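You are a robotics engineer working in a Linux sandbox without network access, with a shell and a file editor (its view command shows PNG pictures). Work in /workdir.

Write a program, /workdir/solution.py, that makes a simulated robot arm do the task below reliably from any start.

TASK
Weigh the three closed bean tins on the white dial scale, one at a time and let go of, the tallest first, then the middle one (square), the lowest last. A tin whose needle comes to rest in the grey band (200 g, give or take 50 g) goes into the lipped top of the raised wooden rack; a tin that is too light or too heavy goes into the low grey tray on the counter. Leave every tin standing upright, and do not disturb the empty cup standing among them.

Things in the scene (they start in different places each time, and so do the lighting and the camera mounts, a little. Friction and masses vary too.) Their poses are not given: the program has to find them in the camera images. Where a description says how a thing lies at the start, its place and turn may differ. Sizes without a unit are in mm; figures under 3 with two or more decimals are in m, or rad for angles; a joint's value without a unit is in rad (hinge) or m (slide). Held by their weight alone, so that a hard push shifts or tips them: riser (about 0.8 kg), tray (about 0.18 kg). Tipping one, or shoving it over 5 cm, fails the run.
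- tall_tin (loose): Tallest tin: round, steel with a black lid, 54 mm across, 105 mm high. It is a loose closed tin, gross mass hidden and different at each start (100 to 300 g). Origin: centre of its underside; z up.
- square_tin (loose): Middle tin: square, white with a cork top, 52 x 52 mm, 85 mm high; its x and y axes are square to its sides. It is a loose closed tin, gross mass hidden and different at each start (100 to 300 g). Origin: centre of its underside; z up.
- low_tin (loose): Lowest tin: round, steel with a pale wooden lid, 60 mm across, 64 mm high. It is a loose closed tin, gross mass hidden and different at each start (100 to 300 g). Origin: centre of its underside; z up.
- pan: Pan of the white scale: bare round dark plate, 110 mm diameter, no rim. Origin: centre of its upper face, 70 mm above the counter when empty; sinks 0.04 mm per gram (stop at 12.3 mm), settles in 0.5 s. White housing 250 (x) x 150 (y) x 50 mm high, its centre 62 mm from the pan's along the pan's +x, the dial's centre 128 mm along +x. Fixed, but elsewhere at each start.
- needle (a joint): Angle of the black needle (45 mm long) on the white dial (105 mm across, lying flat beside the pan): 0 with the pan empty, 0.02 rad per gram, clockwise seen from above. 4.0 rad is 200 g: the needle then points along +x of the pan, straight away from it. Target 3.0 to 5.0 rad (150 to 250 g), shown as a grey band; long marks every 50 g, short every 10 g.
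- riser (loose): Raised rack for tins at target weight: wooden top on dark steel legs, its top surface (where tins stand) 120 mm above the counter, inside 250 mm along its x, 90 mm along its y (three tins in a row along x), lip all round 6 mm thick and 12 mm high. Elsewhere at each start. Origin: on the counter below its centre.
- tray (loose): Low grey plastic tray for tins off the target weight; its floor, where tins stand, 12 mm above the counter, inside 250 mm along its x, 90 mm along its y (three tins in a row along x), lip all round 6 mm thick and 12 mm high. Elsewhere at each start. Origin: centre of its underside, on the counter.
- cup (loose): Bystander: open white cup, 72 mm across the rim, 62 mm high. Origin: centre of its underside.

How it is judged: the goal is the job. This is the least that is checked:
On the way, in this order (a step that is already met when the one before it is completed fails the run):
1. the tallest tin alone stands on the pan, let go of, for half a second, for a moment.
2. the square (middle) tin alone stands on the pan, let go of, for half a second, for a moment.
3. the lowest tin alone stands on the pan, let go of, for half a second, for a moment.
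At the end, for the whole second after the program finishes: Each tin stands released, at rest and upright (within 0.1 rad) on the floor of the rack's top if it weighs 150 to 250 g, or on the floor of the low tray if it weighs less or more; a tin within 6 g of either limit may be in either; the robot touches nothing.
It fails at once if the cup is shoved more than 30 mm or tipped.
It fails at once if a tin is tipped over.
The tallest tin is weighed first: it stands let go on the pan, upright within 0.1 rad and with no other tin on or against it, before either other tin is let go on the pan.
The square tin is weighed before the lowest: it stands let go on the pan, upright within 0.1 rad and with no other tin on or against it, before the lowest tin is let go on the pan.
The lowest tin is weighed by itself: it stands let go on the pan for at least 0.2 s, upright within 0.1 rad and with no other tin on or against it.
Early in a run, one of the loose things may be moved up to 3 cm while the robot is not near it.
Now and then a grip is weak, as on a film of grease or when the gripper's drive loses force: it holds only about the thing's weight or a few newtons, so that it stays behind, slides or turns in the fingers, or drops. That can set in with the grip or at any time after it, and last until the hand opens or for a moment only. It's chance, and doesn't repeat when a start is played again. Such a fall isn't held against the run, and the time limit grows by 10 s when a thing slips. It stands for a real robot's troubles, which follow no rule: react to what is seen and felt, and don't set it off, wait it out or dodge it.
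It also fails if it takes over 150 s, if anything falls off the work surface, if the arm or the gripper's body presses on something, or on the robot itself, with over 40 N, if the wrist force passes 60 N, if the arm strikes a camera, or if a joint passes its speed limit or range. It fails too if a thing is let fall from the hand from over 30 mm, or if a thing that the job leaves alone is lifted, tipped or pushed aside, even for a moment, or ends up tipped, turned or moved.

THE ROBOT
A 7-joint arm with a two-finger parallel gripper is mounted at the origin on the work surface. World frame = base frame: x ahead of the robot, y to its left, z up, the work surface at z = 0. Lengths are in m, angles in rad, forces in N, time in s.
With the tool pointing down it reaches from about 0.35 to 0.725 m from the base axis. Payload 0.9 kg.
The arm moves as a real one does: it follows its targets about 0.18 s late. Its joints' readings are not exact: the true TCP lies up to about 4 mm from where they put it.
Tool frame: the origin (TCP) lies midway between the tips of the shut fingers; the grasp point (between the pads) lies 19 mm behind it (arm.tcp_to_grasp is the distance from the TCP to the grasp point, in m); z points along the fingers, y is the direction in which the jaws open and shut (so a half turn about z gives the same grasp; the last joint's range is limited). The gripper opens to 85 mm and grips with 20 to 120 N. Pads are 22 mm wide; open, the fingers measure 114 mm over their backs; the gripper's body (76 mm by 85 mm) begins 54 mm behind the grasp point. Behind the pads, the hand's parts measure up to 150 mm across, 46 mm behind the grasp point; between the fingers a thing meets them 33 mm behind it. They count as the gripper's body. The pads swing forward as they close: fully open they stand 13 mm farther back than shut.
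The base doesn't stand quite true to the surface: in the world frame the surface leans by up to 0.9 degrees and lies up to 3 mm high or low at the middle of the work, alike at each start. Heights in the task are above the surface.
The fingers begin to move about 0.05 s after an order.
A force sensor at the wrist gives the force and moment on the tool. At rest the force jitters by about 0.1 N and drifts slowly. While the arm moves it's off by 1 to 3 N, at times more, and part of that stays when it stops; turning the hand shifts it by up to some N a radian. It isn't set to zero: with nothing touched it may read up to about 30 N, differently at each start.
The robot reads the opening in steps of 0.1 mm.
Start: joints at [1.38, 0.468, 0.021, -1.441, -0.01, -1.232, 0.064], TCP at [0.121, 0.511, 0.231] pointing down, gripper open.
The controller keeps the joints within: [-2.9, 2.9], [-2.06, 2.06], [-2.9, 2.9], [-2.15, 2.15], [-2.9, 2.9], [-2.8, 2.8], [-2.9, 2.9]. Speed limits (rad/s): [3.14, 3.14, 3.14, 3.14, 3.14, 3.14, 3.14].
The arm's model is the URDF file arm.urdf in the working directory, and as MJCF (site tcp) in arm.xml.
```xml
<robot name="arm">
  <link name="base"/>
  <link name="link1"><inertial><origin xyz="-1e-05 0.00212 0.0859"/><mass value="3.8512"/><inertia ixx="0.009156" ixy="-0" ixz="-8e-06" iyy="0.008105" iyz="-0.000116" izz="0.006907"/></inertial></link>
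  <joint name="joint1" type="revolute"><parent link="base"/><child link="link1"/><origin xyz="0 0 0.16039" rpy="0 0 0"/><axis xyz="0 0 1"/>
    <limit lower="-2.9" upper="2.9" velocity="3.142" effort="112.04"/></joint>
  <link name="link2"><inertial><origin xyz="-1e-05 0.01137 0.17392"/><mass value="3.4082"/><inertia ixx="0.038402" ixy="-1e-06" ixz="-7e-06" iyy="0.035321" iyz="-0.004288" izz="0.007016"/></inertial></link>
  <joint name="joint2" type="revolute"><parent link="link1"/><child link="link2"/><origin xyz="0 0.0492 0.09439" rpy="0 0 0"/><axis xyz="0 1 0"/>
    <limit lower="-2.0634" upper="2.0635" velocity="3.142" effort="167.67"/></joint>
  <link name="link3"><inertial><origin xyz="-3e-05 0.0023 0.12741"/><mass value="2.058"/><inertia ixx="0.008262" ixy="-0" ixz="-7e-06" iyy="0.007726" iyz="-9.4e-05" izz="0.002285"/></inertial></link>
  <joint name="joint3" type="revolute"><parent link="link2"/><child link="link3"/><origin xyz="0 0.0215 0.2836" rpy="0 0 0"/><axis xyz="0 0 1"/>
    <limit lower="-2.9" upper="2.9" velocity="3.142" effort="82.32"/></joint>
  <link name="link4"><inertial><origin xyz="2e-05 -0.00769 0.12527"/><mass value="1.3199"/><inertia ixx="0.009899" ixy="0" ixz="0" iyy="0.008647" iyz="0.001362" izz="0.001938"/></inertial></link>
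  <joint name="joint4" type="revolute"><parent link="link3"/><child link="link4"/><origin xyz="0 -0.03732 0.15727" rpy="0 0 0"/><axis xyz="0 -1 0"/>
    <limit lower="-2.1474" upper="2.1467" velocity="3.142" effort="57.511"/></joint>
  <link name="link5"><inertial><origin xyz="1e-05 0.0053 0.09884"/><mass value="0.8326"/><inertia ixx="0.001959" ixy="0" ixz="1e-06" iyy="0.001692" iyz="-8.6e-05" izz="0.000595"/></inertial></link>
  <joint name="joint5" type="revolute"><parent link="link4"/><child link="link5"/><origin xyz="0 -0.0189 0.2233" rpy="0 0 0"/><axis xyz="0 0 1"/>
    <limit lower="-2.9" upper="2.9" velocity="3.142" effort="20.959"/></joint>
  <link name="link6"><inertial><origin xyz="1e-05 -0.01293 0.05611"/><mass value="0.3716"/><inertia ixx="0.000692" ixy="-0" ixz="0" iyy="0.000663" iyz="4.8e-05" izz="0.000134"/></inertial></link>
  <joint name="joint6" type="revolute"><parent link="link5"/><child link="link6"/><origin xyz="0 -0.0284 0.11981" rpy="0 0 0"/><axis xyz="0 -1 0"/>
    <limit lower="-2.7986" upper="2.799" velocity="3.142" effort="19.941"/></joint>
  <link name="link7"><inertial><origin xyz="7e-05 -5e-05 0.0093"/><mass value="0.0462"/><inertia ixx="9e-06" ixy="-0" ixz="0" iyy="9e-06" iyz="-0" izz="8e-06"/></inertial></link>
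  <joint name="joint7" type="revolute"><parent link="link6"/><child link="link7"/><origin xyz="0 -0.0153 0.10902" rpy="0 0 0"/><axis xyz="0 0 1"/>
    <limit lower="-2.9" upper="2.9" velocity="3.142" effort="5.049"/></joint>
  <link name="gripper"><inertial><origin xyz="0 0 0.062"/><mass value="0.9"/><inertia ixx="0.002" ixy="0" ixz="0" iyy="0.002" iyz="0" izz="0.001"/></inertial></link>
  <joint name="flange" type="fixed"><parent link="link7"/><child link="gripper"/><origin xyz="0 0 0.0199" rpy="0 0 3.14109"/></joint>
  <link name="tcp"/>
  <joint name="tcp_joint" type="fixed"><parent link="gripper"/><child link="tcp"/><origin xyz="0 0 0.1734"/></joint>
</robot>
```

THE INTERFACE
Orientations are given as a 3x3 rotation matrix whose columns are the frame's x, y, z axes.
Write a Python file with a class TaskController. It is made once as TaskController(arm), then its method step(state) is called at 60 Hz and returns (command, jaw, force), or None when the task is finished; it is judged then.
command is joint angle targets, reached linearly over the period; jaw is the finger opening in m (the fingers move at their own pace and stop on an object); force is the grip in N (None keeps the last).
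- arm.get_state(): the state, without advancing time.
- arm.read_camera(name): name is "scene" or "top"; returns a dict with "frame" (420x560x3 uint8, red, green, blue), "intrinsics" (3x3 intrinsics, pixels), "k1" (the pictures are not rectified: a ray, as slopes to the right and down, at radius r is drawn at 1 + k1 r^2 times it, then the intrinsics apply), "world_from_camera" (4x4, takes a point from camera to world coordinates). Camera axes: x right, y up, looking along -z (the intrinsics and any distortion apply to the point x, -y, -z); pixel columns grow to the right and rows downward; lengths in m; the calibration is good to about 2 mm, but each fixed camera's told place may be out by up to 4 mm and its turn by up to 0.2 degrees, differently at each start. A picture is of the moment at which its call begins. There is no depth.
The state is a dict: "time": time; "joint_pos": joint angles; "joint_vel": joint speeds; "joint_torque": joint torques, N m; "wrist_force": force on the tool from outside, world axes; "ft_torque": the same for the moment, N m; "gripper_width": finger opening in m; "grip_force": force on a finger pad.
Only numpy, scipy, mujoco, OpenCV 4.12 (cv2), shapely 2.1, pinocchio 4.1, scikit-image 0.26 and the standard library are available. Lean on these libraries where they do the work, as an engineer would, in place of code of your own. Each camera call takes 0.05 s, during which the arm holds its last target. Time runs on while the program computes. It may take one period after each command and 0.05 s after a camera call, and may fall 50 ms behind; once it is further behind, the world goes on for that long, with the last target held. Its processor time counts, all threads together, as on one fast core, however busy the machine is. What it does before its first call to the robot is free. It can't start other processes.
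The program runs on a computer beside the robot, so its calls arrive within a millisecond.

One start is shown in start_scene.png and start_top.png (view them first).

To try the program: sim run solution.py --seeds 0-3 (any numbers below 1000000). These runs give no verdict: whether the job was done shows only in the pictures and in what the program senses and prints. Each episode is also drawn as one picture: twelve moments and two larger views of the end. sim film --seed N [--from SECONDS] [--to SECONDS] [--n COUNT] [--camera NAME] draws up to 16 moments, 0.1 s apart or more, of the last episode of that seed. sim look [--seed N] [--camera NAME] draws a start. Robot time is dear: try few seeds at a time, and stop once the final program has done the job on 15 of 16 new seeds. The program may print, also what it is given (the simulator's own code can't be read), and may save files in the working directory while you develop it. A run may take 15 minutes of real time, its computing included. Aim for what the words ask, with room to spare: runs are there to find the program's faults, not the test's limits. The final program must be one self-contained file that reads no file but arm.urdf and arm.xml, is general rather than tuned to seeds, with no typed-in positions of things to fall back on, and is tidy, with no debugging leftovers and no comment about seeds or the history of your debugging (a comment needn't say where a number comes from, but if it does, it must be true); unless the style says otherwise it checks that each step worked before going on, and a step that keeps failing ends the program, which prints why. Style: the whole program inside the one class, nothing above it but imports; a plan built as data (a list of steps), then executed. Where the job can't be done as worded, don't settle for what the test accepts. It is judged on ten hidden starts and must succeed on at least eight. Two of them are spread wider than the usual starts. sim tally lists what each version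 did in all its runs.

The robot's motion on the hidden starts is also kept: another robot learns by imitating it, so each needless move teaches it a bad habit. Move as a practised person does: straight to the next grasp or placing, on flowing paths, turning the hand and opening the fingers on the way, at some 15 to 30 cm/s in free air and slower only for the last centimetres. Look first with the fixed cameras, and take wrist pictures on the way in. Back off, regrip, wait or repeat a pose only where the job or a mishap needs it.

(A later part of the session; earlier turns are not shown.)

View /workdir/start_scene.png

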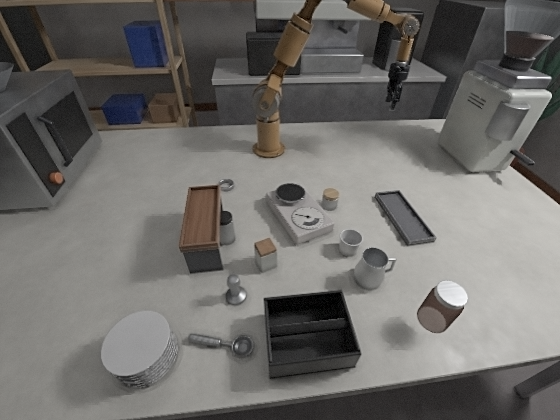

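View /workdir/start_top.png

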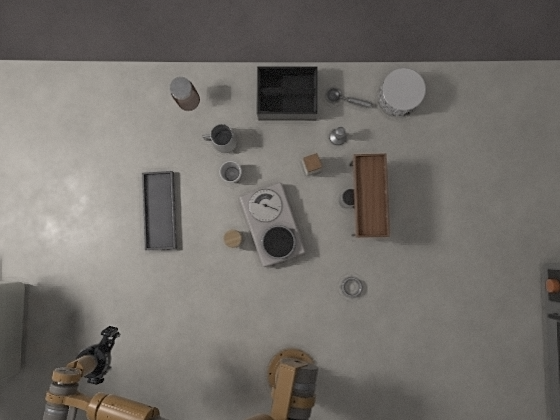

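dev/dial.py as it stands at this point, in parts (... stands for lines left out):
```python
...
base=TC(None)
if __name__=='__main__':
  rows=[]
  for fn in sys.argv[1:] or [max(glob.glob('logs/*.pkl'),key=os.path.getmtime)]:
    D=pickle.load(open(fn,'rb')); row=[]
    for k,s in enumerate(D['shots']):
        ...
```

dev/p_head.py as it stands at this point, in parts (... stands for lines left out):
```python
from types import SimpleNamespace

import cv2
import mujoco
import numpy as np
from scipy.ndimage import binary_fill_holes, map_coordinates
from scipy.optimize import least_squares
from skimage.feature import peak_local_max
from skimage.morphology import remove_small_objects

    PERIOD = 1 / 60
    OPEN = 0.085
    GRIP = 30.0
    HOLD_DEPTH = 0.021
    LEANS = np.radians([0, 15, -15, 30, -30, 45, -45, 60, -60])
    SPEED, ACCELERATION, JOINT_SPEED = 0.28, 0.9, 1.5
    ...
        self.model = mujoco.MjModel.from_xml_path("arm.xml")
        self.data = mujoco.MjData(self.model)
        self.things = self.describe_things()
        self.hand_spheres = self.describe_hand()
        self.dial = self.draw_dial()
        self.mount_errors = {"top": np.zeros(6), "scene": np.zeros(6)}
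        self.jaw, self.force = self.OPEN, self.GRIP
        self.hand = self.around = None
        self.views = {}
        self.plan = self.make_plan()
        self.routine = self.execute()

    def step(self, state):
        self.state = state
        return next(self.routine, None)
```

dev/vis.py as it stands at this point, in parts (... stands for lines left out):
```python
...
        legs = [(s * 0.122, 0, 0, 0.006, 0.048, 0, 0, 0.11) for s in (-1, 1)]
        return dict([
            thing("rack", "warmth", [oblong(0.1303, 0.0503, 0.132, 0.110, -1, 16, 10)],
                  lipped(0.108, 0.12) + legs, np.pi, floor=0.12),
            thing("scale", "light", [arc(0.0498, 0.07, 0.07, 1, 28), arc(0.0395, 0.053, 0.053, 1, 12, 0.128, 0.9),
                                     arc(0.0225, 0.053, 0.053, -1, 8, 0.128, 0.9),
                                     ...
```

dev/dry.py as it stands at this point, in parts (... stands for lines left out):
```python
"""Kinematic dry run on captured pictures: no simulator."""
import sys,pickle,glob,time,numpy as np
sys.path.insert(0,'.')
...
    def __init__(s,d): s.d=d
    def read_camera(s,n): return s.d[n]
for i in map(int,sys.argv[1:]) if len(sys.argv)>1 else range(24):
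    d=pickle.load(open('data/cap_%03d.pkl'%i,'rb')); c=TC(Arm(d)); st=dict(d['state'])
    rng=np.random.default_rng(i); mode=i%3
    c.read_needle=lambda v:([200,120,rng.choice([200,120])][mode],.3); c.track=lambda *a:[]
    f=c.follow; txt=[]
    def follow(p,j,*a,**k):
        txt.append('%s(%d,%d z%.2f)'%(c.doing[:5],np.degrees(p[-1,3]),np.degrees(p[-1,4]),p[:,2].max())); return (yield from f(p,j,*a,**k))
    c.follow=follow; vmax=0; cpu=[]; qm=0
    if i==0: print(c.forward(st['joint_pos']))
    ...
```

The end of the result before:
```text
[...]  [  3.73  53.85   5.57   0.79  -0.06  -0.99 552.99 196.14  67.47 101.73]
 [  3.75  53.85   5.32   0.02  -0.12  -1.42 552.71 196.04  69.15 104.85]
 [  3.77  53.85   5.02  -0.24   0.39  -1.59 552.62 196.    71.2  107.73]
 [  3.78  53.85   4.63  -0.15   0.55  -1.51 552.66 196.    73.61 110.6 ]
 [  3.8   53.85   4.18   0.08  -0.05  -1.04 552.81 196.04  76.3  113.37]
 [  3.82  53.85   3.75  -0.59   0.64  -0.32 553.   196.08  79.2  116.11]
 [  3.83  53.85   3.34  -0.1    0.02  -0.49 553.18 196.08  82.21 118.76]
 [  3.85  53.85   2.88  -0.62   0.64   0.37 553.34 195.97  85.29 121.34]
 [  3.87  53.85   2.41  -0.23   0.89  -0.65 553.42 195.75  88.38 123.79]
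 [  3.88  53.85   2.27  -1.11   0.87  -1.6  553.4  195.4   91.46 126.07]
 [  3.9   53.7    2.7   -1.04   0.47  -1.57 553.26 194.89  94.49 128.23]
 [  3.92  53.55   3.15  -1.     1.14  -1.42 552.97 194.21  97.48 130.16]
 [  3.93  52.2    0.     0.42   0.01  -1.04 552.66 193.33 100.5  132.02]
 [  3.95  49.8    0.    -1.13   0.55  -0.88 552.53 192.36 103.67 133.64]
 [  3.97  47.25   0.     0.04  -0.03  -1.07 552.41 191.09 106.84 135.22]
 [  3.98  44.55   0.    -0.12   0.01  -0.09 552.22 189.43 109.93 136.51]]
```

```bash
cd /workdir; cat > dev/t5.py <<'E'
from dial import *
for fn in sys.argv[1:] or sorted(glob.glob('logs/*.pkl')):
    o=load(fn); D=o.D; d=np.array(o.doing); print(fn)
    ks=[k for k,s in enumerate(D['shots']) if s[1]=='weigh']
    for n,k in zip(TC.TINS,ks[::2]):
        c,v0=replay(D,k); c,v1=replay(D,k+1); t=c.things[n]; h=o.hand[np.searchsorted(o.t,D['shots'][k][0]['time'])-1]
        g=max((c.read_needle(v) for v in (v0,v1)),key=lambda r:r[1])[0]; t.base=.07-4e-5*g; t.pose=h[[0,1,3]]; V=[v0,v1]; m=c.masks(t,V)
        p,sc,seen=c.search(t,V,m,t.pose,.015,.0); p=c.refine(t,V,m,p); e=(p-t.pose)[:2]*1e3
        print('  pan',n,'%.2f %.2f'%(sc,seen),e.round(1),'hand frame',c.turned(e,-h[3]).round(1),'yaw %.1f'%h[3])
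    ks=[k for k,s in enumerate(D['shots']) if s[1]=='inspect']
    if ks:
        V=[replay(D,k)[1] for k in ks[:2]]; c=base
        for nm,t in c.things.items(): t.pose,t.base=D['poses'][nm]
        for n in TC.TINS:
            t=c.things[n]; m=c.masks(t,V); p,sc,seen=c.search(t,V,m,t.pose,.015,.0); p=c.refine(t,V,m,p); e=(p-t.pose)[:2]*1e3
            far=c.search(t,V,m,t.pose+[0,.09,0],.015,0)[1]
            print('  end',n,'base %.3f  %.2f %.2f (elsewhere %.2f)'%(t.base,sc,seen,far),e.round(1),c.turned(e,-t.pose[2]).round(1))
    out=[]
    for a in np.nonzero((d[1:]=='carry')&(d[:-1]!='carry'))[0]:
        b=a+1
        while b<len(d) and d[b]=='carry': b+=1
        if b-a>90: out.append('%.1f(%.1f %.2f)'%(o.g[a+30],np.ptp(o.g[a+20:b-45]),np.ptp(o.w[a+20:b-45])*1e3))
    print('  grip',*out,' cpu',np.sort(o.cpu)[::-1][:12].round(2))
E
python dev/t5.py 2>&1 | tail -50
```

```text
logs/225768563.pkl
  pan tall 0.52 0.26 [ 0.2 -2.1] hand frame [-1.2 -1.7] yaw 0.7
  pan square 0.40 0.49 [4.1 3.8] hand frame [3.9 4.1] yaw -0.1
  pan low 0.41 0.40 [3.9 1.7] hand frame [4.1 0.9] yaw 0.2
  grip  cpu [0.74 0.11 0.09 0.09 0.07 0.04 0.02 0.02 0.02 0.02 0.01 0.01]
logs/226138818.pkl
  grip  cpu [0.61 0.06 0.02 0.01 0.01 0.01 0.   0.   0.   0.   0.   0.  ]
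logs/226162711.pkl
  pan tall 0.36 1.92 [ 1.3 -1.5] hand frame [-1.9 -0.5] yaw 2.0
  pan square 0.43 1.09 [-0.8  0.3] hand frame [0.5 0.8] yaw 1.8
  pan low 0.44 0.64 [3.7 1.3] hand frame [3.9 0.6] yaw 0.2
  end tall base 0.120  0.51 2.00 (elsewhere 0.01) [-2.6 -2.2] [-3.3  1. ]
  end square base 0.012  0.50 2.00 (elsewhere 0.04) [-3.5  0.7] [-3.5  0.9]
  end low base 0.120  0.35 1.08 (elsewhere 0.01) [-1.3  3.3] [2.8 2.3]
  grip 36.5(0.6 0.00) 37.1(0.1 0.00) 32.5(0.1 0.00) 39.3(0.0 0.00) 33.8(0.0 0.00) 37.6(0.0 0.00)  cpu [0.65 0.13 0.11 0.09 0.08 0.08 0.06 0.06 0.06 0.05 0.03 0.02]
logs/226164019.pkl
  pan tall 0.43 0.18 [ 5.2 -2. ] hand frame [ 0.4 -5.5] yaw 1.1
  pan square 0.38 0.44 [ 0.3 -1.4] hand frame [ 0.1 -1.5] yaw 0.1
  pan low 0.39 0.48 [ 4.3 -4.2] hand frame [ 3.9 -4.6] yaw 0.1
  end tall base 0.120  0.70 2.00 (elsewhere 0.18) [ 1.  -0.8] [ 1.  -0.8]
  end square base 0.120  0.38 1.75 (elsewhere 0.16) [-1.3 -1.1] [-1.4 -1.1]
  end low base 0.012  0.46 1.00 (elsewhere 0.04) [ 1.2 -0. ] [ 1.2 -0.2]
  grip 31.9(0.0 0.00) 37.4(0.3 0.00) 33.3(0.0 0.00) 37.9(0.6 0.00) 32.9(0.0 0.00) 37.4(0.0 0.00)  cpu [0.7  0.1  0.08 0.08 0.06 0.06 0.06 0.06 0.05 0.03 0.03 0.02]
logs/226166522.pkl
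  pan tall 0.56 0.32 [ 1.7 -4. ] hand frame [-0.6 -4.3] yaw 0.5
  pan square 0.36 0.34 [-0.5  3.4] hand frame [-0.5  3.4] yaw 0.0
  pan low 0.50 0.40 [-0.6  7.3] hand frame [-5.5  4.8] yaw -0.8
  end tall base 0.120  0.57 2.00 (elsewhere -0.01) [-2.9  0.5] [-2.4  1.7]
  end square base 0.120  0.33 1.54 (elsewhere 0.01) [-8.6 -0.7] [-8.5 -1.2]
  end low base 0.120  0.41 0.61 (elsewhere 0.01) [1.7 3.5] [1.4 3.6]
  grip 32.0(0.0 0.00) 37.2(0.1 0.00) 34.2(0.0 0.00) 39.5(0.0 0.00) 32.6(0.0 0.00) 38.9(0.1 0.00)  cpu [0.84 0.12 0.08 0.08 0.07 0.06 0.06 0.05 0.05 0.04 0.03 0.02]
```

```bash
cd /workdir; cat > dev/p_task.py <<'E'
    # ------------------------------------------------------------------ moving

    def command(self):
        return self.joints, self.jaw, self.force

    def pause(self, seconds, until=None):
        """Holds still; returns whether the awaited condition came true in time."""
        end = self.state["time"] + seconds
        while self.state["time"] < end:
            yield self.command()
            if until and until():
                return True
        return False

    def jolt(self):
        """The wrist force less its level of a moment ago, which takes out the sensor's offset and drift."""
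        forces = np.array(self.forces)
        return forces[-1] - np.median(forces[:16], axis=0)

    def stop_here(self):
        """Takes the arm's measured place as its target, so that it presses no further."""
        self.joints = np.array(self.state["joint_pos"])
        tip, axes = self.forward(self.joints)
        yaw, bearing = np.arctan2(axes[0, 1], -axes[1, 1]), np.arctan2(tip[1], tip[0])
        self.hand = np.array([0, 0, 0, bearing + self.wrapped(yaw - bearing, 2 * np.pi), self.hand[4]])
        self.hand[:3] = tip - axes[:, 2] * self.arm.tcp_to_grasp - self.frames(self.hand)[0]
        self.hand[2] -= self.counter_height(self.hand)

    def follow(self, path, end_speed=0.1, slow_ends=(0.0, 0.0), watch=None, target=None):
        """Runs along a path; returns None at its end, or the news that cut it short.

        watch(distance left) may give such news. The target is looked at once more on the way in.
        """
        times, along = self.timed(*path, end_speed, slow_ends), self.along(path[0])
        speeds = np.gradient(along, times)
        glance = np.interp(along[-1] - 0.09, along, times) if target and along[-1] > 0.12 else np.inf
        clock, rate, left, news = 0.0, 1.0, along[-1], None
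        while clock < times[-1] and rate > 0:
            wary_speed = 0.025 + 4 * max(left - 0.045, 0) if self.wary else np.inf
            clock += min(rate, wary_speed / np.interp(clock, times, speeds)) * self.PERIOD
            left = along[-1] - np.interp(clock, times, along)
            looking = clock >= glance
            lead = 0.025 * looking  # the arm holds its target while the picture is taken
            self.hand, self.joints = (self.between(clock + lead, times, rows) for rows in path)
            yield self.command()
            news = (watch and watch(left)) or news
            if news in ("touch", "weak"):
                self.stop_here()
                break
            if looking:
                clock, glance = clock + 0.05, np.inf
                if self.track([target], [self.look(self.best_camera(target))]):
                    news = news or "moved"
            rate -= 0.08 * bool(news)
        return news

    def move_through(self, *goals, **options):
        """A short move through hand poses, in space that is known to be free."""
        poses = self.rounded(np.array([self.hand, *goals]), np.array([0] + [0.04] * (len(goals) - 1) + [0]))
        if self.along(poses)[-1] < 0.001:
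            return None
        joints = self.joint_path(poses)
        if joints is None:
            raise self.Mishap("the hand cannot get there")
        return (yield from self.follow((poses, joints), **options))

    def find_path(self, ranked, lead_out, lead_in, tin=None):
        """A path to the best of the ranked hand poses that can be got to."""
        for cost, goal in ranked:
            path = cost < 15 and self.route(lead_out, lead_in(goal), tin)
            if path:
                return path
        raise self.Mishap("there is no clear way for the hand")

    def clear_view(self):
        """The hand's moves, each further out of the cameras' way, for when something cannot be seen."""
        def back_off():
            yield from self.move_through(self.backed_off(self.hand, 0.07 * bool(self.around)))
            self.around = None

        def swing(bearing):
            goal = np.array([0.42 * np.cos(bearing), 0.42 * np.sin(bearing), 0.28, bearing, 0])
            yield from self.follow(self.find_path([(0, goal)], [self.hand], lambda pose: [pose]))

        bearing = np.arctan2(self.hand[1], self.hand[0])
        side = np.copysign(0.8, bearing)
        return [self.pause(0), back_off(), swing(bearing - side), swing(-1.6 * side)]

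    # ------------------------------------------------------------------ handling a tin

    def refresh(self, without=None):
        """Looks with both cameras for loose things that have been moved."""
        views = [self.look("top"), self.look("scene")]
        self.track([thing for thing in self.things.values()
                    if thing is not without and thing.name != "scale" and thing.base == 0], views)
        return views

    def spots(self, tin, place):
        """Where the tin may stand (x, y, base, cost). Shelves fill from the far end, so nothing is reached over."""
        if place is self.scale:
            return [(*place.pose[:2], place.floor - 0.004, 0)]
        outward = self.turned(np.array([1.0, 0]), place.pose[2])
        outward *= np.sign(outward @ place.pose[:2])
        others = [other.pose[:2] for other in self.tins if other is not tin and other.base == place.floor]
        spots = [place.pose[:2] + outward * offset for offset in (-0.081, -0.005, 0.071)]
        free = [spot for spot in spots if all(np.linalg.norm(spot - other) > 0.06 for other in others)]
        to_follow = len(self.tins) - 1 - self.TINS.index(tin.name)
        return [(*spot, place.floor, 1.2 * abs(k - to_follow)) for k, spot in enumerate(free)]

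    def stands_on(self, tin, place):
        tolerance = 0.025 if place is self.scale else 0.012
        return not tin.lying and any(np.linalg.norm(tin.pose[:2] - spot[:2]) < tolerance
                                     and abs(tin.base - spot[2]) < 0.01 for spot in self.spots(tin, place))

    def placings(self, tin, place, leans):
        turns = 4 if tin.period and place is not self.scale else 24
        return self.choose(tin, self.spots(tin, place), leans, place.pose[2], turns)

    def grasps(self, tin, leans):
        spot = [(*tin.pose[:2], tin.base, 0)]
        if not tin.lying:
            return self.choose(tin, spot, leans, tin.pose[2], 4 if tin.period else 24)
        from_lid = [(lean, abs(lean - np.pi / 4)) for lean in self.LEANS if lean >= 0]
        return sorted(self.choose(tin, spot, from_lid, tin.pose[2] + np.pi, 1)
                      + self.choose(tin, spot, [(-lean, cost) for lean, cost in from_lid], tin.pose[2], 1),
                      key=lambda pair: pair[0])

    def reach(self, tin, place):
        """Brings the open hand around the tin. At the pan the hand takes the lean that the shelf needs."""
        leans = [(lean, 0.15 * bool(lean) + abs(lean)) for lean in self.LEANS]
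        if self.stands_on(tin, self.scale):
            leans = [(lean, 0.5 * abs(lean) + 0.3 * (lean != self.hand[4])) for lean in self.LEANS]
            leans = [(pose[4], 0) for _, pose in self.placings(tin, place, leans)[:1]]
        if self.around is tin and not tin.lying and np.linalg.norm(tin.pose[:2] - self.hand[:2]) < 0.012:
            goal = np.r_[tin.pose[:2], tin.base + tin.hold, self.hand[3], leans[0][0] if len(leans) == 1 else self.hand[4]]
            if np.linalg.norm((goal - self.hand) * self.METRIC) > 0.006:
                yield from self.move_through(goal)
                yield from self.pause(0.06)
            return
        for _ in range(self.TRIES):
            lead_out = [self.hand, self.backed_off(self.hand)] if self.around else [self.hand]
            path = self.find_path(self.grasps(tin, leans), lead_out, lambda goal: [self.backed_off(goal), goal])
            news = yield from self.follow(path, 0.06, target=None if tin.lying else tin,
                                          watch=lambda left: left < 0.07 and np.linalg.norm(self.jolt()) > 12 and "touch")
            self.around = None if news == "moved" else tin
            if news != "moved":
                break
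        if news:
            raise self.Mishap("the hand met something on its way to the tin")
        yield from self.pause(0.06)

    def grip(self, tin):
        self.jaw = 0.0
        yield self.command()
        if tin.base == 0:
            self.refresh(without=tin)
        yield from self.pause(0.7, lambda: self.state["grip_force"] > 0.6 * self.GRIP)
        yield from self.pause(0.05)
        self.held = SimpleNamespace(width=self.state["gripper_width"], force=self.state["grip_force"], hand=self.hand,
                                    time=self.state["time"], sag=self.hand[2] - tin.base - tin.hold)
        if abs(self.held.width - tin.width) > 0.005 or self.held.force < 0.5 * self.GRIP:
            raise self.Mishap("the fingers have no firm hold of the tin")

    def feel(self, left):
        """Watches the held tin. One that has shifted in the fingers may hang lower, so it is lowered warily."""
        width, force, held = self.state["gripper_width"], self.state["grip_force"], self.held
        if width < held.width - 0.008:
            return "lost"
        if self.state["time"] > held.time + 0.7:
            if left < (0.05 if self.wary else 0.02) and self.jolt()[2] > 5 or np.linalg.norm(self.jolt()) > 14:
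                return "touch"
        self.wary |= abs(force - held.force) > 3 or abs(width - held.width) > 0.0005
        if force < 0.5 * self.GRIP:
            if np.linalg.norm(self.hand[:3] - held.hand[:3]) < 0.04:
                return "weak"
            self.force = self.FULL_GRIP
        elif force > 2 * self.GRIP:
            self.force = self.GRIP
        return None

    def check_hold(self, news):
        if news == "weak":
            yield from self.move_through(self.held.hand, end_speed=0.03, watch=lambda _: self.jolt()[2] > 8 and "touch")
            yield from self.pause(0.15)
            raise self.Mishap("the grip gave way as the tin was lifted")
        if news == "lost":
            self.around = None
            raise self.Mishap("the tin slipped out of the fingers")

    def stand_up(self, tin):
        """Lifts a fallen tin and turns it lid up."""
        raised = np.r_[self.hand[:2], tin.base + 0.17, self.hand[3:]]
        turned = raised + (0, 0, 0.04, 0, np.copysign(np.pi / 2, np.cos(self.hand[3] - tin.pose[2])))
        yield from self.check_hold((yield from self.move_through(raised, turned, watch=self.feel)))
        self.set_lying(tin, False)
        self.held.sag, self.wary = 0.0, True

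    def lift_off(self, tin):
        """The start of a carry: straight up, or first slid out along the counter from under the rack."""
        out = self.drawn_out(tin, self.hand[None])[0]
        if np.all(out == self.hand):
            return [self.hand, self.hand + 0.03 * self.UP], 0.0
        if self.things["rack"].solids[0, 6] - tin.height > 0.02:
            return [self.hand, self.hand + 0.008 * self.UP, out + 0.015 * self.UP, out + 0.03 * self.UP], 0.0
        slide = np.linalg.norm(out - self.hand)
        return [self.hand, out - 0.002 * self.UP, out + 0.03 * self.UP], slide

    def carry(self, tin, place):
        """Lifts the tin, takes it to the place and lowers it until it is borne."""
        lead_out, slide = self.lift_off(tin)
        for _ in range(self.TRIES):
            ranked = [(cost, goal + self.held.sag * self.UP) for cost, goal in self.placings(tin, place, [(self.hand[4], 0)])]
            path = self.find_path(ranked, lead_out, lambda goal: [goal + 0.03 * self.UP, goal - 0.004 * self.UP], tin)
            news = yield from self.follow(path, 0.02, (slide, 0.008), self.feel, None if place is self.scale else place)
            if not news and place is self.scale:
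                yield from self.pause(0.1)  # the pan gives way, so no touch is felt there
                news = self.feel(0) or "touch"
            elif not news:
                news = yield from self.move_through(self.hand - 0.012 * self.UP, end_speed=0.012, slow_ends=(0, 1), watch=self.feel)
            yield from self.check_hold(news)
            short = self.hand[:3] - path[0][-1, :3]
            arrived = news != "moved" and np.linalg.norm(short[:2]) < 0.01 and short[2] < 0.045
            if arrived and (short[2] < 0.012 or place is self.scale or not self.track([place], self.refresh_views())):
                tin.pose, tin.base = self.hand[[0, 1, 3]], place.floor
                if not news:
                    raise self.Mishap("the tin was not felt to touch down")
                return
            lead_out, slide = [self.hand] + [self.hand + 0.03 * self.UP] * (news == "touch"), 0.0
            self.held.time = self.state["time"]
        raise self.Mishap("the tin cannot be brought to its place")

    def let_go(self, tin):
        self.jaw, self.force, self.wary = self.OPEN, self.GRIP, False
        if not (yield from self.pause(1.5, lambda: self.state["gripper_width"] > tin.width + 0.012)):
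            raise self.Mishap("the fingers do not open")

    def transfer(self, tin, place):
        """Moves the tin to a place, by way of the pan if the hand has to change its lean."""
        for _ in range(2):
            if self.stands_on(tin, place):
                return
            from_pan = self.stands_on(tin, self.scale)
            yield from self.reach(tin, place)
            yield from self.grip(tin)
            if tin.lying:
                yield from self.stand_up(tin)
            direct = (from_pan or place is self.scale
                      or any(cost < 3 for cost, _ in self.placings(tin, place, [(self.hand[4], 0)])))
            yield from self.carry(tin, place if direct else self.scale)
            yield from self.let_go(tin)

    def recover(self, tin):
        """After a mishap: opens the hand and finds the tin again."""
        yield from self.let_go(tin)
        for level, move in enumerate(self.clear_view()):
            yield from move
            yield from self.pause(0.25)
            views = self.refresh(without=tin)
            if self.see_in_place(tin, views, 0.03):
                return
            if level >= 2 and self.find_again(tin, views):
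                for _ in range(10):
                    before = tin.pose
                    yield from self.pause(0.2)
                    if self.find_again(tin, self.refresh_views()) and np.linalg.norm(tin.pose[:2] - before[:2]) < 0.005:
                        return
        raise self.Mishap("the tin is nowhere to be seen at rest")

    # ------------------------------------------------------------------ the plan and its steps

    def survey(self):
        yield self.command()
        views = self.refresh_views()
        self.align_cameras(views, self.find_things(views))
        self.clutter = self.find_clutter(views[0])
        self.first_views = views

    def put_on_pan(self, tin):
        yield from self.transfer(tin, self.scale)

    def weigh(self, tin):
        """Reads the needle at rest. A steeply leaning hand straightens up while the needle settles."""
        yield from self.transfer(tin, self.scale)
        settled = self.state["time"] + 0.6
        if self.around is tin and abs(self.hand[4]) > 0.3:
            yield from self.move_through(np.r_[self.hand[:4], 0])
        yield from self.pause(settled - self.state["time"])
        for level, move in enumerate(self.clear_view()):
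            yield from move
            yield from self.pause(0.25 * bool(level))
            views = self.refresh()
            grams = self.read_scale(views)
            if grams is not None:
                break
        else:
            raise self.Mishap("the needle cannot be read")
        if grams < 80:
            raise self.Mishap("the scale does not show the weight of a tin")
        tin.shelf = self.things["rack" if 150 <= grams <= 250 else "tray"]
        tin.base = self.scale.floor - 4e-5 * grams
        print(f"The {tin.name} tin weighs {grams:.0f} g: into the {tin.shelf.name}.")
        yield self.command()

    def shelve(self, tin):
        yield from self.transfer(tin, tin.shelf)

    def confirm(self, tin):
        """With the hand drawn back, sees that the tin stands on its shelf."""
        yield from self.transfer(tin, tin.shelf)
        if self.around:
            yield from self.move_through(self.backed_off(self.hand, 0.07))
            yield from self.pause(0.2)
            self.around = None
        if not self.see_in_place(tin, self.refresh_views(), 0.0):
            raise self.Mishap("the tin is not seen standing on its shelf")

    def make_plan(self):
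        return ([(self.survey, None)]
                + [(action, tin) for tin in self.tins for action in (self.put_on_pan, self.weigh, self.shelve)]
                + [(self.confirm, tin) for tin in self.tins])

    def execute(self):
        """Carries out the plan. A step that fails is tried again; one that keeps failing ends the program."""
        self.stop_here()
        for action, tin in self.plan:
            label = action.__name__ + (f" ({tin.name} tin)" if tin else "")
            for attempt in range(self.TRIES):
                try:
                    if attempt and tin:
                        yield from self.recover(tin)
                    yield from action(tin) if tin else action()
                    break
                except self.Mishap as mishap:
                    print(f"{self.state['time']:.1f} s, {label}: {mishap}.")
            else:
                print(f"Giving up: {label} failed {self.TRIES} times.")
                return
E
python - <<'E'
def edit(fn, *pairs):
    s=open(fn).read()
    for a,b in pairs:
        assert a in s,(fn,a); s=s.replace(a,b)
    open(fn,'w').write(s)
def cut(fn,a,b,new):
    s=open(fn).read(); i=s.index(a); j=s.index(b,i); open(fn,'w').write(s[:i]+new+s[j:])
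import os; os.chdir('/workdir/dev')
edit('p_task.py',("refresh_views","look_twice"),('''views = [self.look("top"), self.look("scene")]''',"views = self.look_twice()"))
edit('p_task.py',("look_twice","look_with_both"))
edit('p_head.py',("from types import","from collections import deque\nfrom types import"),("import numpy as np\n","import numpy as np\nimport shapely\n"),
 ("    GRIP = 30.0\n","    GRIP, FULL_GRIP = 30.0, 120.0\n    TRIES = 4\n"),
 ("        self.hand = self.around = None\n","        self.hand, self.around, self.wary = np.zeros(5), None, False\n        self.forces = deque(maxlen=22)\n"),
 ("        self.hand_spheres =","        self.scale, self.tins = self.things[\"scale\"], [self.things[name] for name in self.TINS]\n        for tin in self.tins:\n            self.set_lying(tin, False)\n        self.hand_spheres ="),
 ("        self.state = state\n","        self.state = state\n        self.forces.append(np.array(state[\"wrist_force\"]))\n"))
edit('p_things.py',("pose=None, base=0.0, **more","pose=None, base=0.0, shape=None, **more"),("lipped(0.11, 0.12)","lipped(0.108, 0.12)"),
 ("[(0, 0, 0, 0, 0, 0.030, 0, 0.064)], height","[], height"),("[(0, 0, 0, 0.026, 0.026, 0, 0, 0.085)], np.pi","[], np.pi"),("[(0, 0, 0, 0, 0, 0.027, 0, 0.105)], height","[], height"),
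 ("-1, 32)],\n                  [], height","-1, 32)], [], height"),("1, 32)],\n                  [], height","1, 32)], [], height"),
 ("    @staticmethod\n    def turned",'''    def set_lying(self, tin, lying):
        """A standing tin's pose is that of its axis; a lying one's is its holding point, its x toward the lid."""
        half = tin.width / 2
        tin.lying, tin.hold = lying, half if lying else tin.height - self.HOLD_DEPTH
        section = (half, half, 0) if tin.period else (0, 0, half)
        tin.solids = np.array([(self.HOLD_DEPTH - tin.height / 2, 0, 0, tin.height / 2, half, 0, 0, tin.width)
                               if lying else (0, 0, 0, *section, 0, tin.height)])

    def lying_parts(self, tin):
        """The lid and the whole of a tin on its side, as things to be looked for, about the lid's centre."""
        half, lid = tin.width / 2, tin.edges[0, 2] - tin.edges[0, 3]
        section = (np.sign(self.RING[2::4]) if tin.period else self.RING) * half + (0, half)
        sign = 1 if tin.channel == "light" else -1
        return [SimpleNamespace(name=tin.name, base=tin.base, period=np.pi, channel=channel, sign=polarity,
                                edges=self.oblong(0.006, half, half, half, sign, 2, 10),
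                                shape=np.array([(x, y, z) for x in (lid / 2, start) for y, z in section]))
                for channel, polarity, start in ((tin.channel, sign, -lid / 2), ("light", 0, lid / 2 - tin.height))]

    @staticmethod
    def turned'''))
edit('p_vision.py',
 ("    @staticmethod\n    def mount(",'''    def look_with_both(self):
        return [self.look("top"), self.look("scene")]

    @staticmethod
    def mount('''),
 ('''    def outline(self, thing, pose, view):
        """Points of a thing's outline as this camera sees it, and their normals."""
''','''    def silhouette(self, thing, pose, view):
        """Points and normals of a convex shape's silhouette, cast on the level of its middle."""
        level, camera = thing.base + thing.edges[0, 2], view.place
        flat = self.turned(thing.shape[:, :2], pose[2]) + pose[:2] - camera[:2]
        flat = camera[:2] + flat * (camera[2] - level) / (camera[2] - thing.base - thing.shape[:, 2:])
        ring = shapely.orient_polygons(shapely.MultiPoint(flat).convex_hull).exterior
        marks = (np.arange(32) + 0.5) / 32
        before, after = (shapely.get_coordinates(ring.interpolate(marks + step, normalized=True)) for step in (-0.004, 0.004))
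        outward = (after - before)[:, ::-1] * (1, -1) / np.linalg.norm(after - before, axis=1, keepdims=True)
        return np.c_[(before + after) / 2, [level] * len(marks)], outward * (thing.sign or 1)

    def outline(self, thing, pose, view):
        """Points of a thing's outline as this camera sees it, and their normals."""
        if thing.shape is not None:
            return self.silhouette(thing, pose, view)
'''),
 ("pitch = 0.005 / np.abs(thing.edges[:, 0]).max()","pitch = 0.004 / np.abs(thing.edges[:, :2]).max()"),
 ("size = np.abs(thing.edges[:, 0]).max()","size = np.abs(thing.edges[:, :2]).max()"),
 ("                votes = votes +","                if thing.shape is not None and not thing.sign:\n                    rise = np.abs(rise)\n                votes = votes +"),
 ('''        sightings = {}
''','''        sightings = {}
        for thing in self.things.values():
            thing.pose = None
'''),
 ("    def distance(self",'''    def read_scale(self, views):
        """The weight on which two pictures agree, or None."""
        readings = sorted(((*self.read_needle(view), view.name) for view in views), key=lambda r: -r[1])
        if readings[0][1] > 0.1 and (readings[1][1] < 0.06 or abs(readings[0][0] - readings[1][0]) > 5):
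            readings[1] = self.read_needle(self.look(readings[0][2]))
        grams, clarity = np.array([reading[:2] for reading in readings]).T
        return np.average(grams, weights=clarity ** 2) if clarity.max() > 0.1 and np.ptp(grams) <= 5 else None

    def distance(self'''),
 ('''pose, dial = self.things["scale"].pose''',"pose, dial = self.scale.pose"))
cut('p_vision.py',"    def track(self","    def find_clutter",'''    def track(self, things, views):
        """Updates the poses of those things that are seen to have been moved, and returns them."""
        moved = []
        for thing in things:
            masks = self.masks(thing, views)
            unmoved = self.search(thing, views, masks, thing.pose, 0.003, 0.0)[1]
            if unmoved < 0.85 * thing.score:
                pose, score, seen = self.search(thing, views, masks, thing.pose, 0.036, 0.07)
                if seen > 0.35 and score > max(0.6 * thing.score, unmoved + 0.08):
                    thing.pose = self.refine(thing, views, masks, pose)
                    moved.append(thing)
        return moved

    def see_in_place(self, tin, views, reach):
        """Whether the tin is seen standing where it was left, or within reach of it."""
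        masks = self.masks(tin, views)
        pose, score, seen = self.search(tin, views, masks, tin.pose, max(reach, 0.012), 0.35)
        standing = not tin.lying and seen > 0.3 and score > (0.7 if reach else 0.45) * tin.score
        if standing and reach:
            tin.pose = self.refine(tin, views, masks, pose)
        return standing

    def floor_under(self, spot, below):
        """The top of whatever is under a spot, up to a height."""
        solids = self.solids(self.TINS)
        under = self.distance(np.c_[[spot] * len(solids), solids[:, 7]], solids).diagonal() <= 0
        return solids[under & (solids[:, 7] < below), 7].max(initial=0)

    def find_again(self, tin, views):
        """Looks for a dropped tin, standing or lying, among the edges that are new since the first pictures."""
        for view, first in zip(views, self.first_views):
            change = sum(np.linalg.norm(view.slopes[channel] - first.slopes[channel], axis=2) for channel in view.slopes)
            new = cv2.dilate((cv2.blur(change, (3, 3)) > 0.05).astype(np.float32), np.ones((3, 3)))
            view.slopes = {channel: slope * new[..., None] for channel, slope in view.slopes.items()}
        others = np.array([other.pose[:2] for other in self.things.values() if other is not tin and not other.period > 2])
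        found = []
        for base in (0.0, self.things["tray"].floor, 0.052, 0.062, self.things["rack"].floor):
            standing = SimpleNamespace(**{**vars(tin), "base": base})
            lid, body = self.lying_parts(standing)
            for model in (standing, lid):
                masks = self.masks(model, views)
                for guess in self.proposals(model, views[0], masks[0], 4):
                    if (abs(self.floor_under(guess[:2], base + 0.02) - base) > 0.009
                            or np.linalg.norm(others - guess[:2], axis=1).min() < 0.035):
                        continue
                    pose, score, _ = self.search(model, views, masks, guess, 0.009, 0.35)
                    if model is lid:
                        ends = [self.search(body, views, masks, pose + (0, 0, turn), 0.003, 0.15) for turn in (0, np.pi)]
                        pose, fit, _ = max(ends, key=lambda end: end[1])
                        pose[:2] -= self.turned(np.array([self.HOLD_DEPTH - lid.shape[0, 0], 0]), pose[2])
                        score = (score + fit * tin.score / 0.55) / 2
                    else:
                        pose = self.refine(model, views, masks, pose)
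                    found.append((score, pose, base, model is lid))
        self.found = found
        score, pose, base, lying = max(found, key=lambda entry: entry[0], default=(0, None, 0, False))
        if score > 0.55 * tin.score:
            tin.pose, tin.base = pose, base
            self.set_lying(tin, lying)
        return score > 0.55 * tin.score

''')
edit('p_motion.py',
 ("for a, b, size in ((1, 2, 0.07), (2, 4, 0.06), (4, 6, 0.048), (6, 7, 0.04))]","for a, b, size in ((1, 2, 0.07), (2, 4, 0.065), (4, 4, 0.085), (4, 6, 0.052), (6, 6, 0.07), (6, 7, 0.042))]"),
 ("free |= poses[:, 2] > rack.floor","free |= (poses[:, 2] > rack.floor) | tin.lying"),
 ("self.tin_room(tin, laden).min(0))","self.tin_room(tin, laden).min(0) + tin.lying)"),
 ("        span = np.linalg.norm(points - 0.284 * axes[..., 2] - (0, 0, 0.255), axis=-1)\n","        wrists = points - 0.284 * axes[..., 2]\n        span = np.linalg.norm(wrists - (0, 0, 0.255), axis=-1)\n"),
 ("(0.405 - span.min(0)) / 0.01]","(0.405 - span.min(0)) / 0.01,\n                  (np.abs(wrists[..., 1]).max(0) - self.WORK_AREA[3] + 0.08) / 0.04]"),
 ("base + tin.height - self.HOLD_DEPTH, bearing + a, lean) for a in yaws])","base + tin.hold, bearing + a, lean) for a in yaws])"),
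 ("                yaws = yaws[np.abs(yaws) < 2.3]\n","                yaws = yaws[np.abs(yaws) < 2.3]\n                if not len(yaws):\n                    continue\n"),
 ("        rises = (0.03 if len(lead_out) > 1 else 0.0, 0.03)\n","        gap = np.linalg.norm(ends[0, :2] - ends[1, :2])\n        rises = min(0.03, gap / 2) * np.array([len(lead_out) > 1, len(lead_in) > 1])\n"),
 ("""            middle[:2] *= max(1, (0.41 + 0.25 * np.abs(np.sin(middle[4]))) / np.linalg.norm(middle[:2]))
            if np.linalg.norm(tops[0, :2] - tops[1, :2]) < 0.2:
                middle = tops.mean(0)
""","""            if gap > 0.2:  # bow outward where a straight line would pass too near the base
                middle[:2] *= max(1, (0.41 + 0.25 * np.abs(np.sin(middle[4]))) / np.linalg.norm(middle[:2]))
"""),
 ("if np.all(room(free) >","if not len(free) or np.all(room(free) >"),
 ("end_speed, creep):","end_speed, slow_ends):"),
 ("end_speed + 4 * np.maximum(along[-1] - along - creep, 0)], 0)","np.where(along < slow_ends[0], 0.06, np.inf),\n                        end_speed + 4 * np.maximum(along[-1] - along - slow_ends[1], 0)], 0)"))
cut('wrap.py',"    def track(self","    def step(self",'''    def track(self, things, views):
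        old = {t.name: t.pose for t in things}
        moved = super().track(things, views)
        for t in moved: print('  MOVED', t.name, '%.1f' % self.state['time'], [v.name for v in views], np.round((t.pose - old[t.name]) * 1e3))
        return moved
    def read_needle(self, view):
        r = super().read_needle(view); self.rd = getattr(self, 'rd', []) + ['%s%d/%.2f' % (view.name[0], *r)]; return r
    def find_again(self, tin, views):
        r = super().find_again(tin, views)
        print('  find_again', r, 'usual %.2f' % tin.score, [(round(float(s), 2), p.round(3).tolist(), b, l) for s, p, b, l in sorted(self.found, key=lambda e: -e[0])[:3]]); return r
''')
edit('wrap.py',("'inspect', 'recover'","'confirm', 'recover', 'stand_up'"),("print('log', self.fn)","print('log', self.fn, *getattr(self, 'rd', []))"),("poses={n:","scores={n: getattr(t, 'score', 0) for n, t in self.things.items()}, poses={n:"))
E
sh dev/build.sh
cat > dev/dry.py <<'E'
"""Kinematic dry run on captured pictures: no simulator."""
import sys,pickle,glob,time,numpy as np,io,contextlib
sys.path.insert(0,'.')
from solution import TaskController as TC
np.set_printoptions(precision=3,suppress=True,linewidth=200)
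class Arm:
    tcp_to_grasp=.0187
    def __init__(s,d): s.d=d
    def read_camera(s,n): return s.d[n]
def dry(i,mode,tweak=None,verbose=True):
    d=pickle.load(open('data/cap_%03d.pkl'%i,'rb')); c=TC(Arm(d)); st=dict(d['state'])
    rng=np.random.default_rng(i)
    c.read_scale=lambda v:[200,120,rng.choice([200,120])][mode]; c.track=lambda *a:[]; c.see_in_place=lambda *a:True
    f=c.follow; txt=[]; r=c.reach; cur=[None]; costs=[0]
    def reach(t,p): cur[0]=t; return (yield from r(t,p))
    def follow(p,*a,**k):
        txt.append('(%d,%d z%.2f)'%(np.degrees(p[0][-1,3]),np.degrees(p[0][-1,4]),p[0][:,2].max())); return (yield from f(p,*a,**k))
    fp=c.find_path
    def find_path(ranked,*a):
        p=fp(ranked,*a); costs.append([k for k,g in ranked if np.allclose(g[[0,1,3,4]],p[0][-1,[0,1,3,4]])][0]); txt.append('c%.1f'%costs[-1]) if costs[-1]>1.5 else 0; return p
    c.follow=follow; c.reach=reach; c.find_path=find_path; c.feel=lambda left:left<.003 and 'touch'; c.stop_here0=c.stop_here
    vmax=0; cpu=[]; qm=0; out=io.StringIO(); n=0
    with contextlib.redirect_stdout(out):
        while True:
            t=time.process_time(); o=c.step(st); cpu.append(time.process_time()-t); n+=1
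            if n==1 and tweak:
                fc=c.find_clutter
                def fc2(v): m=fc(v); c.clutter=m; tweak(c); return c.clutter
                c.find_clutter=fc2
            if o is None: break
            vmax=max(vmax,np.abs(o[0]-st['joint_pos']).max()*60*(n%1==0)); qm=np.maximum(qm,np.abs(o[0])); st=dict(st,joint_pos=o[0],time=st['time']+1/60,gripper_width=.085 if o[1] else cur[0].width,grip_force=0 if o[1] else 33)
    bad=[l for l in out.getvalue().splitlines() if 'weighs' not in l]
    if verbose or bad: print(i,mode,'T%.0f cpu %.2f'%(st['time'],max(cpu[2:]+[0])),qm.round(1)[[2,3,4,6]],''.join(txt),*bad[:1],*bad[-1:])
    return not bad,max(costs)
if __name__=='__main__':
    for i in map(int,sys.argv[1:]) if len(sys.argv)>1 else range(24):
        for m in (0,1): dry(i,m)
E
OMP_NUM_THREADS=1 python dev/dry.py
```

```text
0 0 T31 cpu 0.08 [0.3 1.9 0.1 1. ] (44,0 z0.25)(41,0 z0.20)(20,0 z0.26)(-8,0 z0.27)(-3,0 z0.18)(5,0 z0.31)(0,0 z0.27)(11,0 z0.16)(5,0 z0.29)(5,0 z0.23)
0 1 T26 cpu 0.03 [0.2 1.8 0.1 1. ] (44,0 z0.25)(41,0 z0.20)(29,0 z0.21)(-8,0 z0.17)(-3,0 z0.18)(0,0 z0.18)(0,0 z0.16)(11,0 z0.16)(14,0 z0.16)(14,0 z0.12)
1 0 T29 cpu 0.13 [0.4 2.  1.1 1.6] c2.9(74,-59 z0.25)(145,-59 z0.20)(145,0 z0.15)(54,0 z0.26)(78,-29 z0.28)(100,-29 z0.18)(100,0 z0.13)(-5,0 z0.24)(0,14 z0.28)(10,14 z0.30)(10,0 z0.11)(9,0 z0.26)(9,0 z0.23)
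1 1 T32 cpu 0.08 [0.5 1.8 1.1 1.7] c2.9(74,-59 z0.25)(145,-59 z0.20)(145,0 z0.15)(145,14 z0.15)(32,14 z0.26)(78,-29 z0.18)(100,-29 z0.18)(100,0 z0.13)(2,0 z0.24)(0,14 z0.15)(10,14 z0.20)(2,14 z0.21)(2,14 z0.12)
2 0 T25 cpu 0.04 [0.2 2.  0.2 1.6] (29,0 z0.25)(30,0 z0.20)(25,0 z0.26)(-1,0 z0.27)(0,0 z0.18)(-4,0 z0.33)(-75,0 z0.26)(-44,0 z0.16)(-4,0 z0.29)(-4,0 z0.23)
2 1 T28 cpu 0.03 [0.3 1.9 0.2 1.6] (29,0 z0.25)(30,0 z0.20)(30,14 z0.15)(9,14 z0.20)(-1,0 z0.17)(0,0 z0.18)(-5,0 z0.18)(-75,0 z0.15)(-44,0 z0.16)(-20,0 z0.17)(-20,0 z0.12)
3 0 T27 cpu 0.03 [0.2 2.  0.3 1. ] (59,0 z0.25)(38,0 z0.20)(38,14 z0.15)(24,14 z0.25)(2,0 z0.27)(8,0 z0.18)(8,14 z0.13)(-5,14 z0.23)(29,0 z0.25)(23,0 z0.16)(9,0 z0.22)(9,0 z0.23)
3 1 T26 cpu 0.03 [0.2 1.9 0.3 1.1] (59,0 z0.25)(38,0 z0.20)(38,14 z0.15)(10,14 z0.20)(2,0 z0.17)(8,0 z0.18)(-4,0 z0.18)(29,0 z0.15)(23,0 z0.16)(10,0 z0.16)(10,0 z0.12)
4 0 T26 cpu 0.07 [0.5 1.9 1.  2.2] (59,0 z0.25)(20,0 z0.24)(12,0 z0.26)(10,45 z0.28)(35,45 z0.18)(35,0 z0.13)(-2,0 z0.24)(0,0 z0.26)(-9,0 z0.20)(-2,0 z0.22)(-2,0 z0.23)
4 1 T32 cpu 0.07 [0.6 1.9 0.9 2.2] (59,0 z0.25)(20,0 z0.24)(24,0 z0.26)(10,45 z0.19)(35,45 z0.18)(35,0 z0.13)(-5,0 z0.22)(0,0 z0.15)(-9,0 z0.20)(-5,0 z0.17)(-5,0 z0.12)
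5 0 T33 cpu 0.13 [0.2 1.8 0.1 0.9] (75,0 z0.25)(65,0 z0.20)(0,0 z0.26)(1,0 z0.28)(5,0 z0.18)(0,0 z0.31)(0,0 z0.26)(5,0 z0.16)(0,0 z0.29)(0,0 z0.23)
5 1 T26 cpu 0.07 [0.2 2.1 0.2 0.9] (75,0 z0.25)(65,0 z0.20)(41,0 z0.20)(1,0 z0.17)(5,0 z0.22)(-3,0 z0.18)(0,0 z0.16)(5,0 z0.16)(11,0 z0.16)(11,0 z0.12)
6 0 T29 cpu 0.03 [0.2 1.9 0.3 1. ] (15,0 z0.25)(-2,0 z0.20)(-2,14 z0.15)(-1,14 z0.25)(-26,0 z0.27)(-32,0 z0.18)(-1,0 z0.24)(0,0 z0.26)(-2,0 z0.16)(-1,0 z0.22)(-1,0 z0.23)
6 1 T31 cpu 0.09 [0.2 1.9 0.1 0.8] (15,0 z0.25)(-2,0 z0.20)(-1,0 z0.26)(-26,0 z0.17)(-32,0 z0.18)(-1,0 z0.24)(0,0 z0.18)(-2,0 z0.16)(-1,0 z0.16)(-1,0 z0.12)
7 0 T30 cpu 0.10 [0.2 1.7 0.3 0.9] (-15,0 z0.25)(-4,0 z0.24)(3,0 z0.26)(17,0 z0.28)(25,0 z0.22)(3,0 z0.24)(74,-14 z0.26)(70,-14 z0.16)(70,0 z0.11)(18,0 z0.21)(18,0 z0.23)
7 1 T34 cpu 0.09 [0.2 1.8 0.3 1. ] (-15,0 z0.25)(-4,0 z0.24)(-11,0 z0.26)(17,0 z0.17)(25,0 z0.22)(3,0 z0.24)(74,-14 z0.18)(70,-14 z0.16)(70,0 z0.11)(18,0 z0.21)(18,0 z0.12)
8 0 T33 cpu 0.09 [0.3 1.9 0.2 1. ] (59,0 z0.25)(2,0 z0.20)(3,0 z0.26)(9,0 z0.27)(2,0 z0.18)(3,0 z0.24)(-59,0 z0.25)(-57,0 z0.16)(3,0 z0.27)(3,0 z0.23)
8 1 T25 cpu 0.03 [0.2 2.  0.2 0.9] (59,0 z0.25)(2,0 z0.20)(-1,0 z0.20)(9,0 z0.17)(2,0 z0.18)(-1,0 z0.18)(-59,0 z0.15)(-57,0 z0.16)(-16,0 z0.16)(-16,0 z0.12)
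9 0 T30 cpu 0.12 [0.2 1.9 0.1 0.9] (29,0 z0.25)(39,0 z0.24)(26,0 z0.26)(16,0 z0.27)(24,0 z0.18)(-3,0 z0.24)(0,0 z0.26)(9,0 z0.28)(11,0 z0.22)(11,0 z0.23)
9 1 T36 cpu 0.11 [0.2 1.9 0.2 1.1] (29,0 z0.25)(39,0 z0.24)(39,14 z0.15)(18,14 z0.26)(16,0 z0.18)(24,0 z0.18)(3,0 z0.24)(0,0 z0.15)(9,0 z0.20)(3,0 z0.21)(3,0 z0.12)
10 0 T26 cpu 0.18 [0.2 1.7 0.1 1.5] (75,0 z0.25)(64,0 z0.20)(40,0 z0.26)(74,0 z0.27)(64,0 z0.32)(-4,0 z0.24)(0,0 z0.26)(4,0 z0.16)(-4,0 z0.22)(-4,0 z0.23)
10 1 T30 cpu 0.09 [0.2 2.  0.1 1.5] (75,0 z0.25)(64,0 z0.20)(18,0 z0.26)(74,0 z0.17)(64,0 z0.22)(3,0 z0.24)(0,0 z0.18)(4,0 z0.16)(-11,0 z0.21)(-11,0 z0.12)
11 0 T30 cpu 0.08 [0.3 2.  0.2 0.9] (15,0 z0.25)(-4,0 z0.20)(-5,0 z0.26)(16,0 z0.28)(-4,0 z0.18)(-5,0 z0.24)(0,0 z0.26)(-4,0 z0.16)(-5,0 z0.27)(-5,0 z0.23)
11 1 T27 cpu 0.06 [0.3 2.  0.3 1. ] (15,0 z0.25)(-4,0 z0.20)(-4,14 z0.15)(-19,14 z0.24)(16,0 z0.17)(-4,0 z0.18)(-4,0 z0.18)(0,0 z0.15)(-4,0 z0.16)(-4,0 z0.16)(-4,0 z0.12)
12 0 T32 cpu 0.17 [0.3 1.9 0.3 1.2] (0,0 z0.25)(-1,0 z0.20)(-1,14 z0.15)(-3,14 z0.25)(-6,0 z0.27)(-1,0 z0.18)(-3,0 z0.24)(-90,-14 z0.26)(-1,-14 z0.28)(-1,0 z0.11)(-3,0 z0.21)(-3,0 z0.23)
12 1 T35 cpu 0.12 [0.3 1.9 0.3 1.2] (0,0 z0.25)(-1,0 z0.20)(-4,0 z0.20)(-6,0 z0.17)(-1,0 z0.18)(-4,0 z0.18)(-90,-14 z0.15)(-1,-14 z0.22)(-1,0 z0.11)(-4,0 z0.19)(-4,0 z0.12)
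13 0 T27 cpu 0.03 [0.3 2.  0.2 0.9] (74,0 z0.25)(68,0 z0.20)(42,0 z0.26)(-13,0 z0.27)(8,0 z0.18)(-2,0 z0.24)(0,0 z0.25)(8,0 z0.16)(12,0 z0.22)(12,0 z0.23)
13 1 T33 cpu 0.11 [0.2 2.  0.2 0.9] (74,0 z0.25)(68,0 z0.20)(8,0 z0.26)(-13,0 z0.17)(8,0 z0.18)(-6,0 z0.24)(0,0 z0.18)(8,0 z0.16)(8,0 z0.16)(8,0 z0.12)
14 0 T34 cpu 0.07 [0.6 1.9 0.5 1.6] (45,0 z0.25)(46,0 z0.20)(46,14 z0.15)(19,14 z0.26)(30,0 z0.27)(31,0 z0.18)(4,0 z0.24)(-59,29 z0.26)(1,29 z0.16)(1,0 z0.11)(4,0 z0.22)(4,0 z0.23)
14 1 T28 cpu 0.09 [0.6 2.1 0.7 1.7] (45,0 z0.25)(46,0 z0.20)(47,0 z0.20)(30,0 z0.17)(31,0 z0.18)(2,0 z0.18)(-59,29 z0.15)(1,29 z0.20)(1,0 z0.11)(2,0 z0.17)(2,0 z0.12)
15 0 T26 cpu 0.08 [0.2 1.9 0.1 1.2] (44,0 z0.25)(37,0 z0.24)(28,0 z0.26)(92,0 z0.28)(82,0 z0.18)(-1,0 z0.24)(0,0 z0.26)(7,0 z0.20)(13,0 z0.22)(13,0 z0.23)
15 1 T34 cpu 0.11 [0.2 1.9 0.1 1.1] (44,0 z0.25)(37,0 z0.24)(3,0 z0.26)(92,0 z0.18)(82,0 z0.18)(3,0 z0.24)(0,0 z0.15)(7,0 z0.20)(-11,0 z0.21)(-11,0 z0.12)
16 0 T34 cpu 0.11 [0.2 1.9 0.1 0.9] (59,0 z0.25)(-3,0 z0.20)(-5,0 z0.26)(18,0 z0.28)(-3,0 z0.18)(-5,0 z0.31)(0,0 z0.26)(-3,0 z0.16)(9,0 z0.27)(9,0 z0.23)
16 1 T27 cpu 0.03 [0.2 2.  0.1 0.8] (59,0 z0.25)(-3,0 z0.20)(-1,0 z0.20)(18,0 z0.17)(-3,0 z0.18)(-1,0 z0.18)(0,0 z0.16)(-3,0 z0.16)(-1,0 z0.16)(-1,0 z0.12)
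17 0 T32 cpu 0.11 [0.2 2.  0.1 0.9] (29,0 z0.25)(6,0 z0.20)(13,0 z0.26)(-17,0 z0.28)(-23,0 z0.18)(-1,0 z0.31)(29,0 z0.26)(6,0 z0.16)(13,0 z0.27)(13,0 z0.23)
17 1 T27 cpu 0.04 [0.2 2.  0.1 0.9] (29,0 z0.25)(6,0 z0.20)(1,0 z0.20)(-17,0 z0.17)(-23,0 z0.18)(1,0 z0.18)(29,0 z0.15)(6,0 z0.17)(1,0 z0.17)(1,0 z0.12)
18 0 T34 cpu 0.07 [0.2 1.8 0.3 1. ] (59,0 z0.25)(-3,0 z0.20)(-3,14 z0.15)(-4,14 z0.26)(-35,0 z0.27)(-33,0 z0.18)(-4,0 z0.24)(0,0 z0.25)(-3,0 z0.16)(-4,0 z0.27)(-4,0 z0.23)
18 1 T25 cpu 0.02 [0.2 1.8 0.1 0.8] (59,0 z0.25)(-3,0 z0.20)(0,0 z0.20)(-35,0 z0.17)(-33,0 z0.18)(0,0 z0.18)(0,0 z0.15)(-3,0 z0.16)(0,0 z0.16)(0,0 z0.12)
19 0 T34 cpu 0.10 [0.4 1.9 0.3 1.2] (30,0 z0.25)(28,0 z0.20)(10,0 z0.26)(-97,0 z0.28)(-1,0 z0.18)(-4,0 z0.24)(0,0 z0.25)(13,0 z0.16)(10,0 z0.27)(10,0 z0.23)
19 1 T28 cpu 0.03 [0.2 2.1 0.2 1.7] (30,0 z0.25)(28,0 z0.20)(30,0 z0.20)(82,0 z0.17)(73,0 z0.18)(0,0 z0.18)(0,0 z0.15)(13,0 z0.16)(15,0 z0.16)(15,0 z0.12)
20 0 T33 cpu 0.10 [0.3 1.9 0.1 1. ] (60,0 z0.25)(6,0 z0.20)(15,0 z0.26)(-16,0 z0.28)(-23,0 z0.18)(0,0 z0.31)(0,0 z0.26)(-8,0 z0.16)(0,0 z0.29)(0,0 z0.23)
20 1 T25 cpu 0.05 [0.2 2.  0.1 1. ] (60,0 z0.25)(6,0 z0.20)(5,0 z0.20)(-16,0 z0.17)(-23,0 z0.22)(5,0 z0.18)(0,0 z0.16)(-8,0 z0.16)(-9,0 z0.16)(-9,0 z0.12)
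21 0 T27 cpu 0.10 [0.2 1.9 0.1 1. ] (59,0 z0.25)(2,0 z0.24)(-4,0 z0.26)(-16,0 z0.28)(-27,0 z0.18)(-4,0 z0.24)(0,0 z0.25)(-12,0 z0.28)(-4,0 z0.22)(-4,0 z0.23)
21 1 T34 cpu 0.07 [0.2 1.9 0.2 1.1] (59,0 z0.25)(2,0 z0.24)(10,0 z0.26)(-16,0 z0.18)(-27,0 z0.18)(-4,0 z0.24)(0,0 z0.16)(-12,0 z0.20)(-4,0 z0.21)(-4,0 z0.12)
22 0 T27 cpu 0.06 [0.3 2.  0.2 0.9] (45,0 z0.25)(12,0 z0.20)(16,0 z0.26)(-14,14 z0.27)(-17,14 z0.24)(1,14 z0.24)(0,0 z0.25)(-2,0 z0.16)(1,0 z0.22)(1,0 z0.23)
22 1 T30 cpu 0.06 [0.3 2.  0.4 1.1] (45,0 z0.25)(12,0 z0.20)(18,0 z0.26)(-14,14 z0.17)(-17,14 z0.24)(3,14 z0.24)(0,0 z0.18)(-2,0 z0.16)(3,0 z0.19)(3,0 z0.12)
23 0 T27 cpu 0.05 [0.2 1.9 0.1 0.9] (30,0 z0.25)(22,0 z0.20)(25,0 z0.26)(-23,0 z0.27)(-22,0 z0.18)(-4,0 z0.33)(59,0 z0.26)(52,0 z0.16)(10,0 z0.29)(10,0 z0.23)
23 1 T26 cpu 0.03 [0.2 1.9 0.2 0.9] (30,0 z0.25)(22,0 z0.20)(11,0 z0.20)(-23,0 z0.17)(-22,0 z0.18)(-3,0 z0.22)(59,0 z0.15)(52,0 z0.16)(11,0 z0.17)(11,0 z0.12)
```

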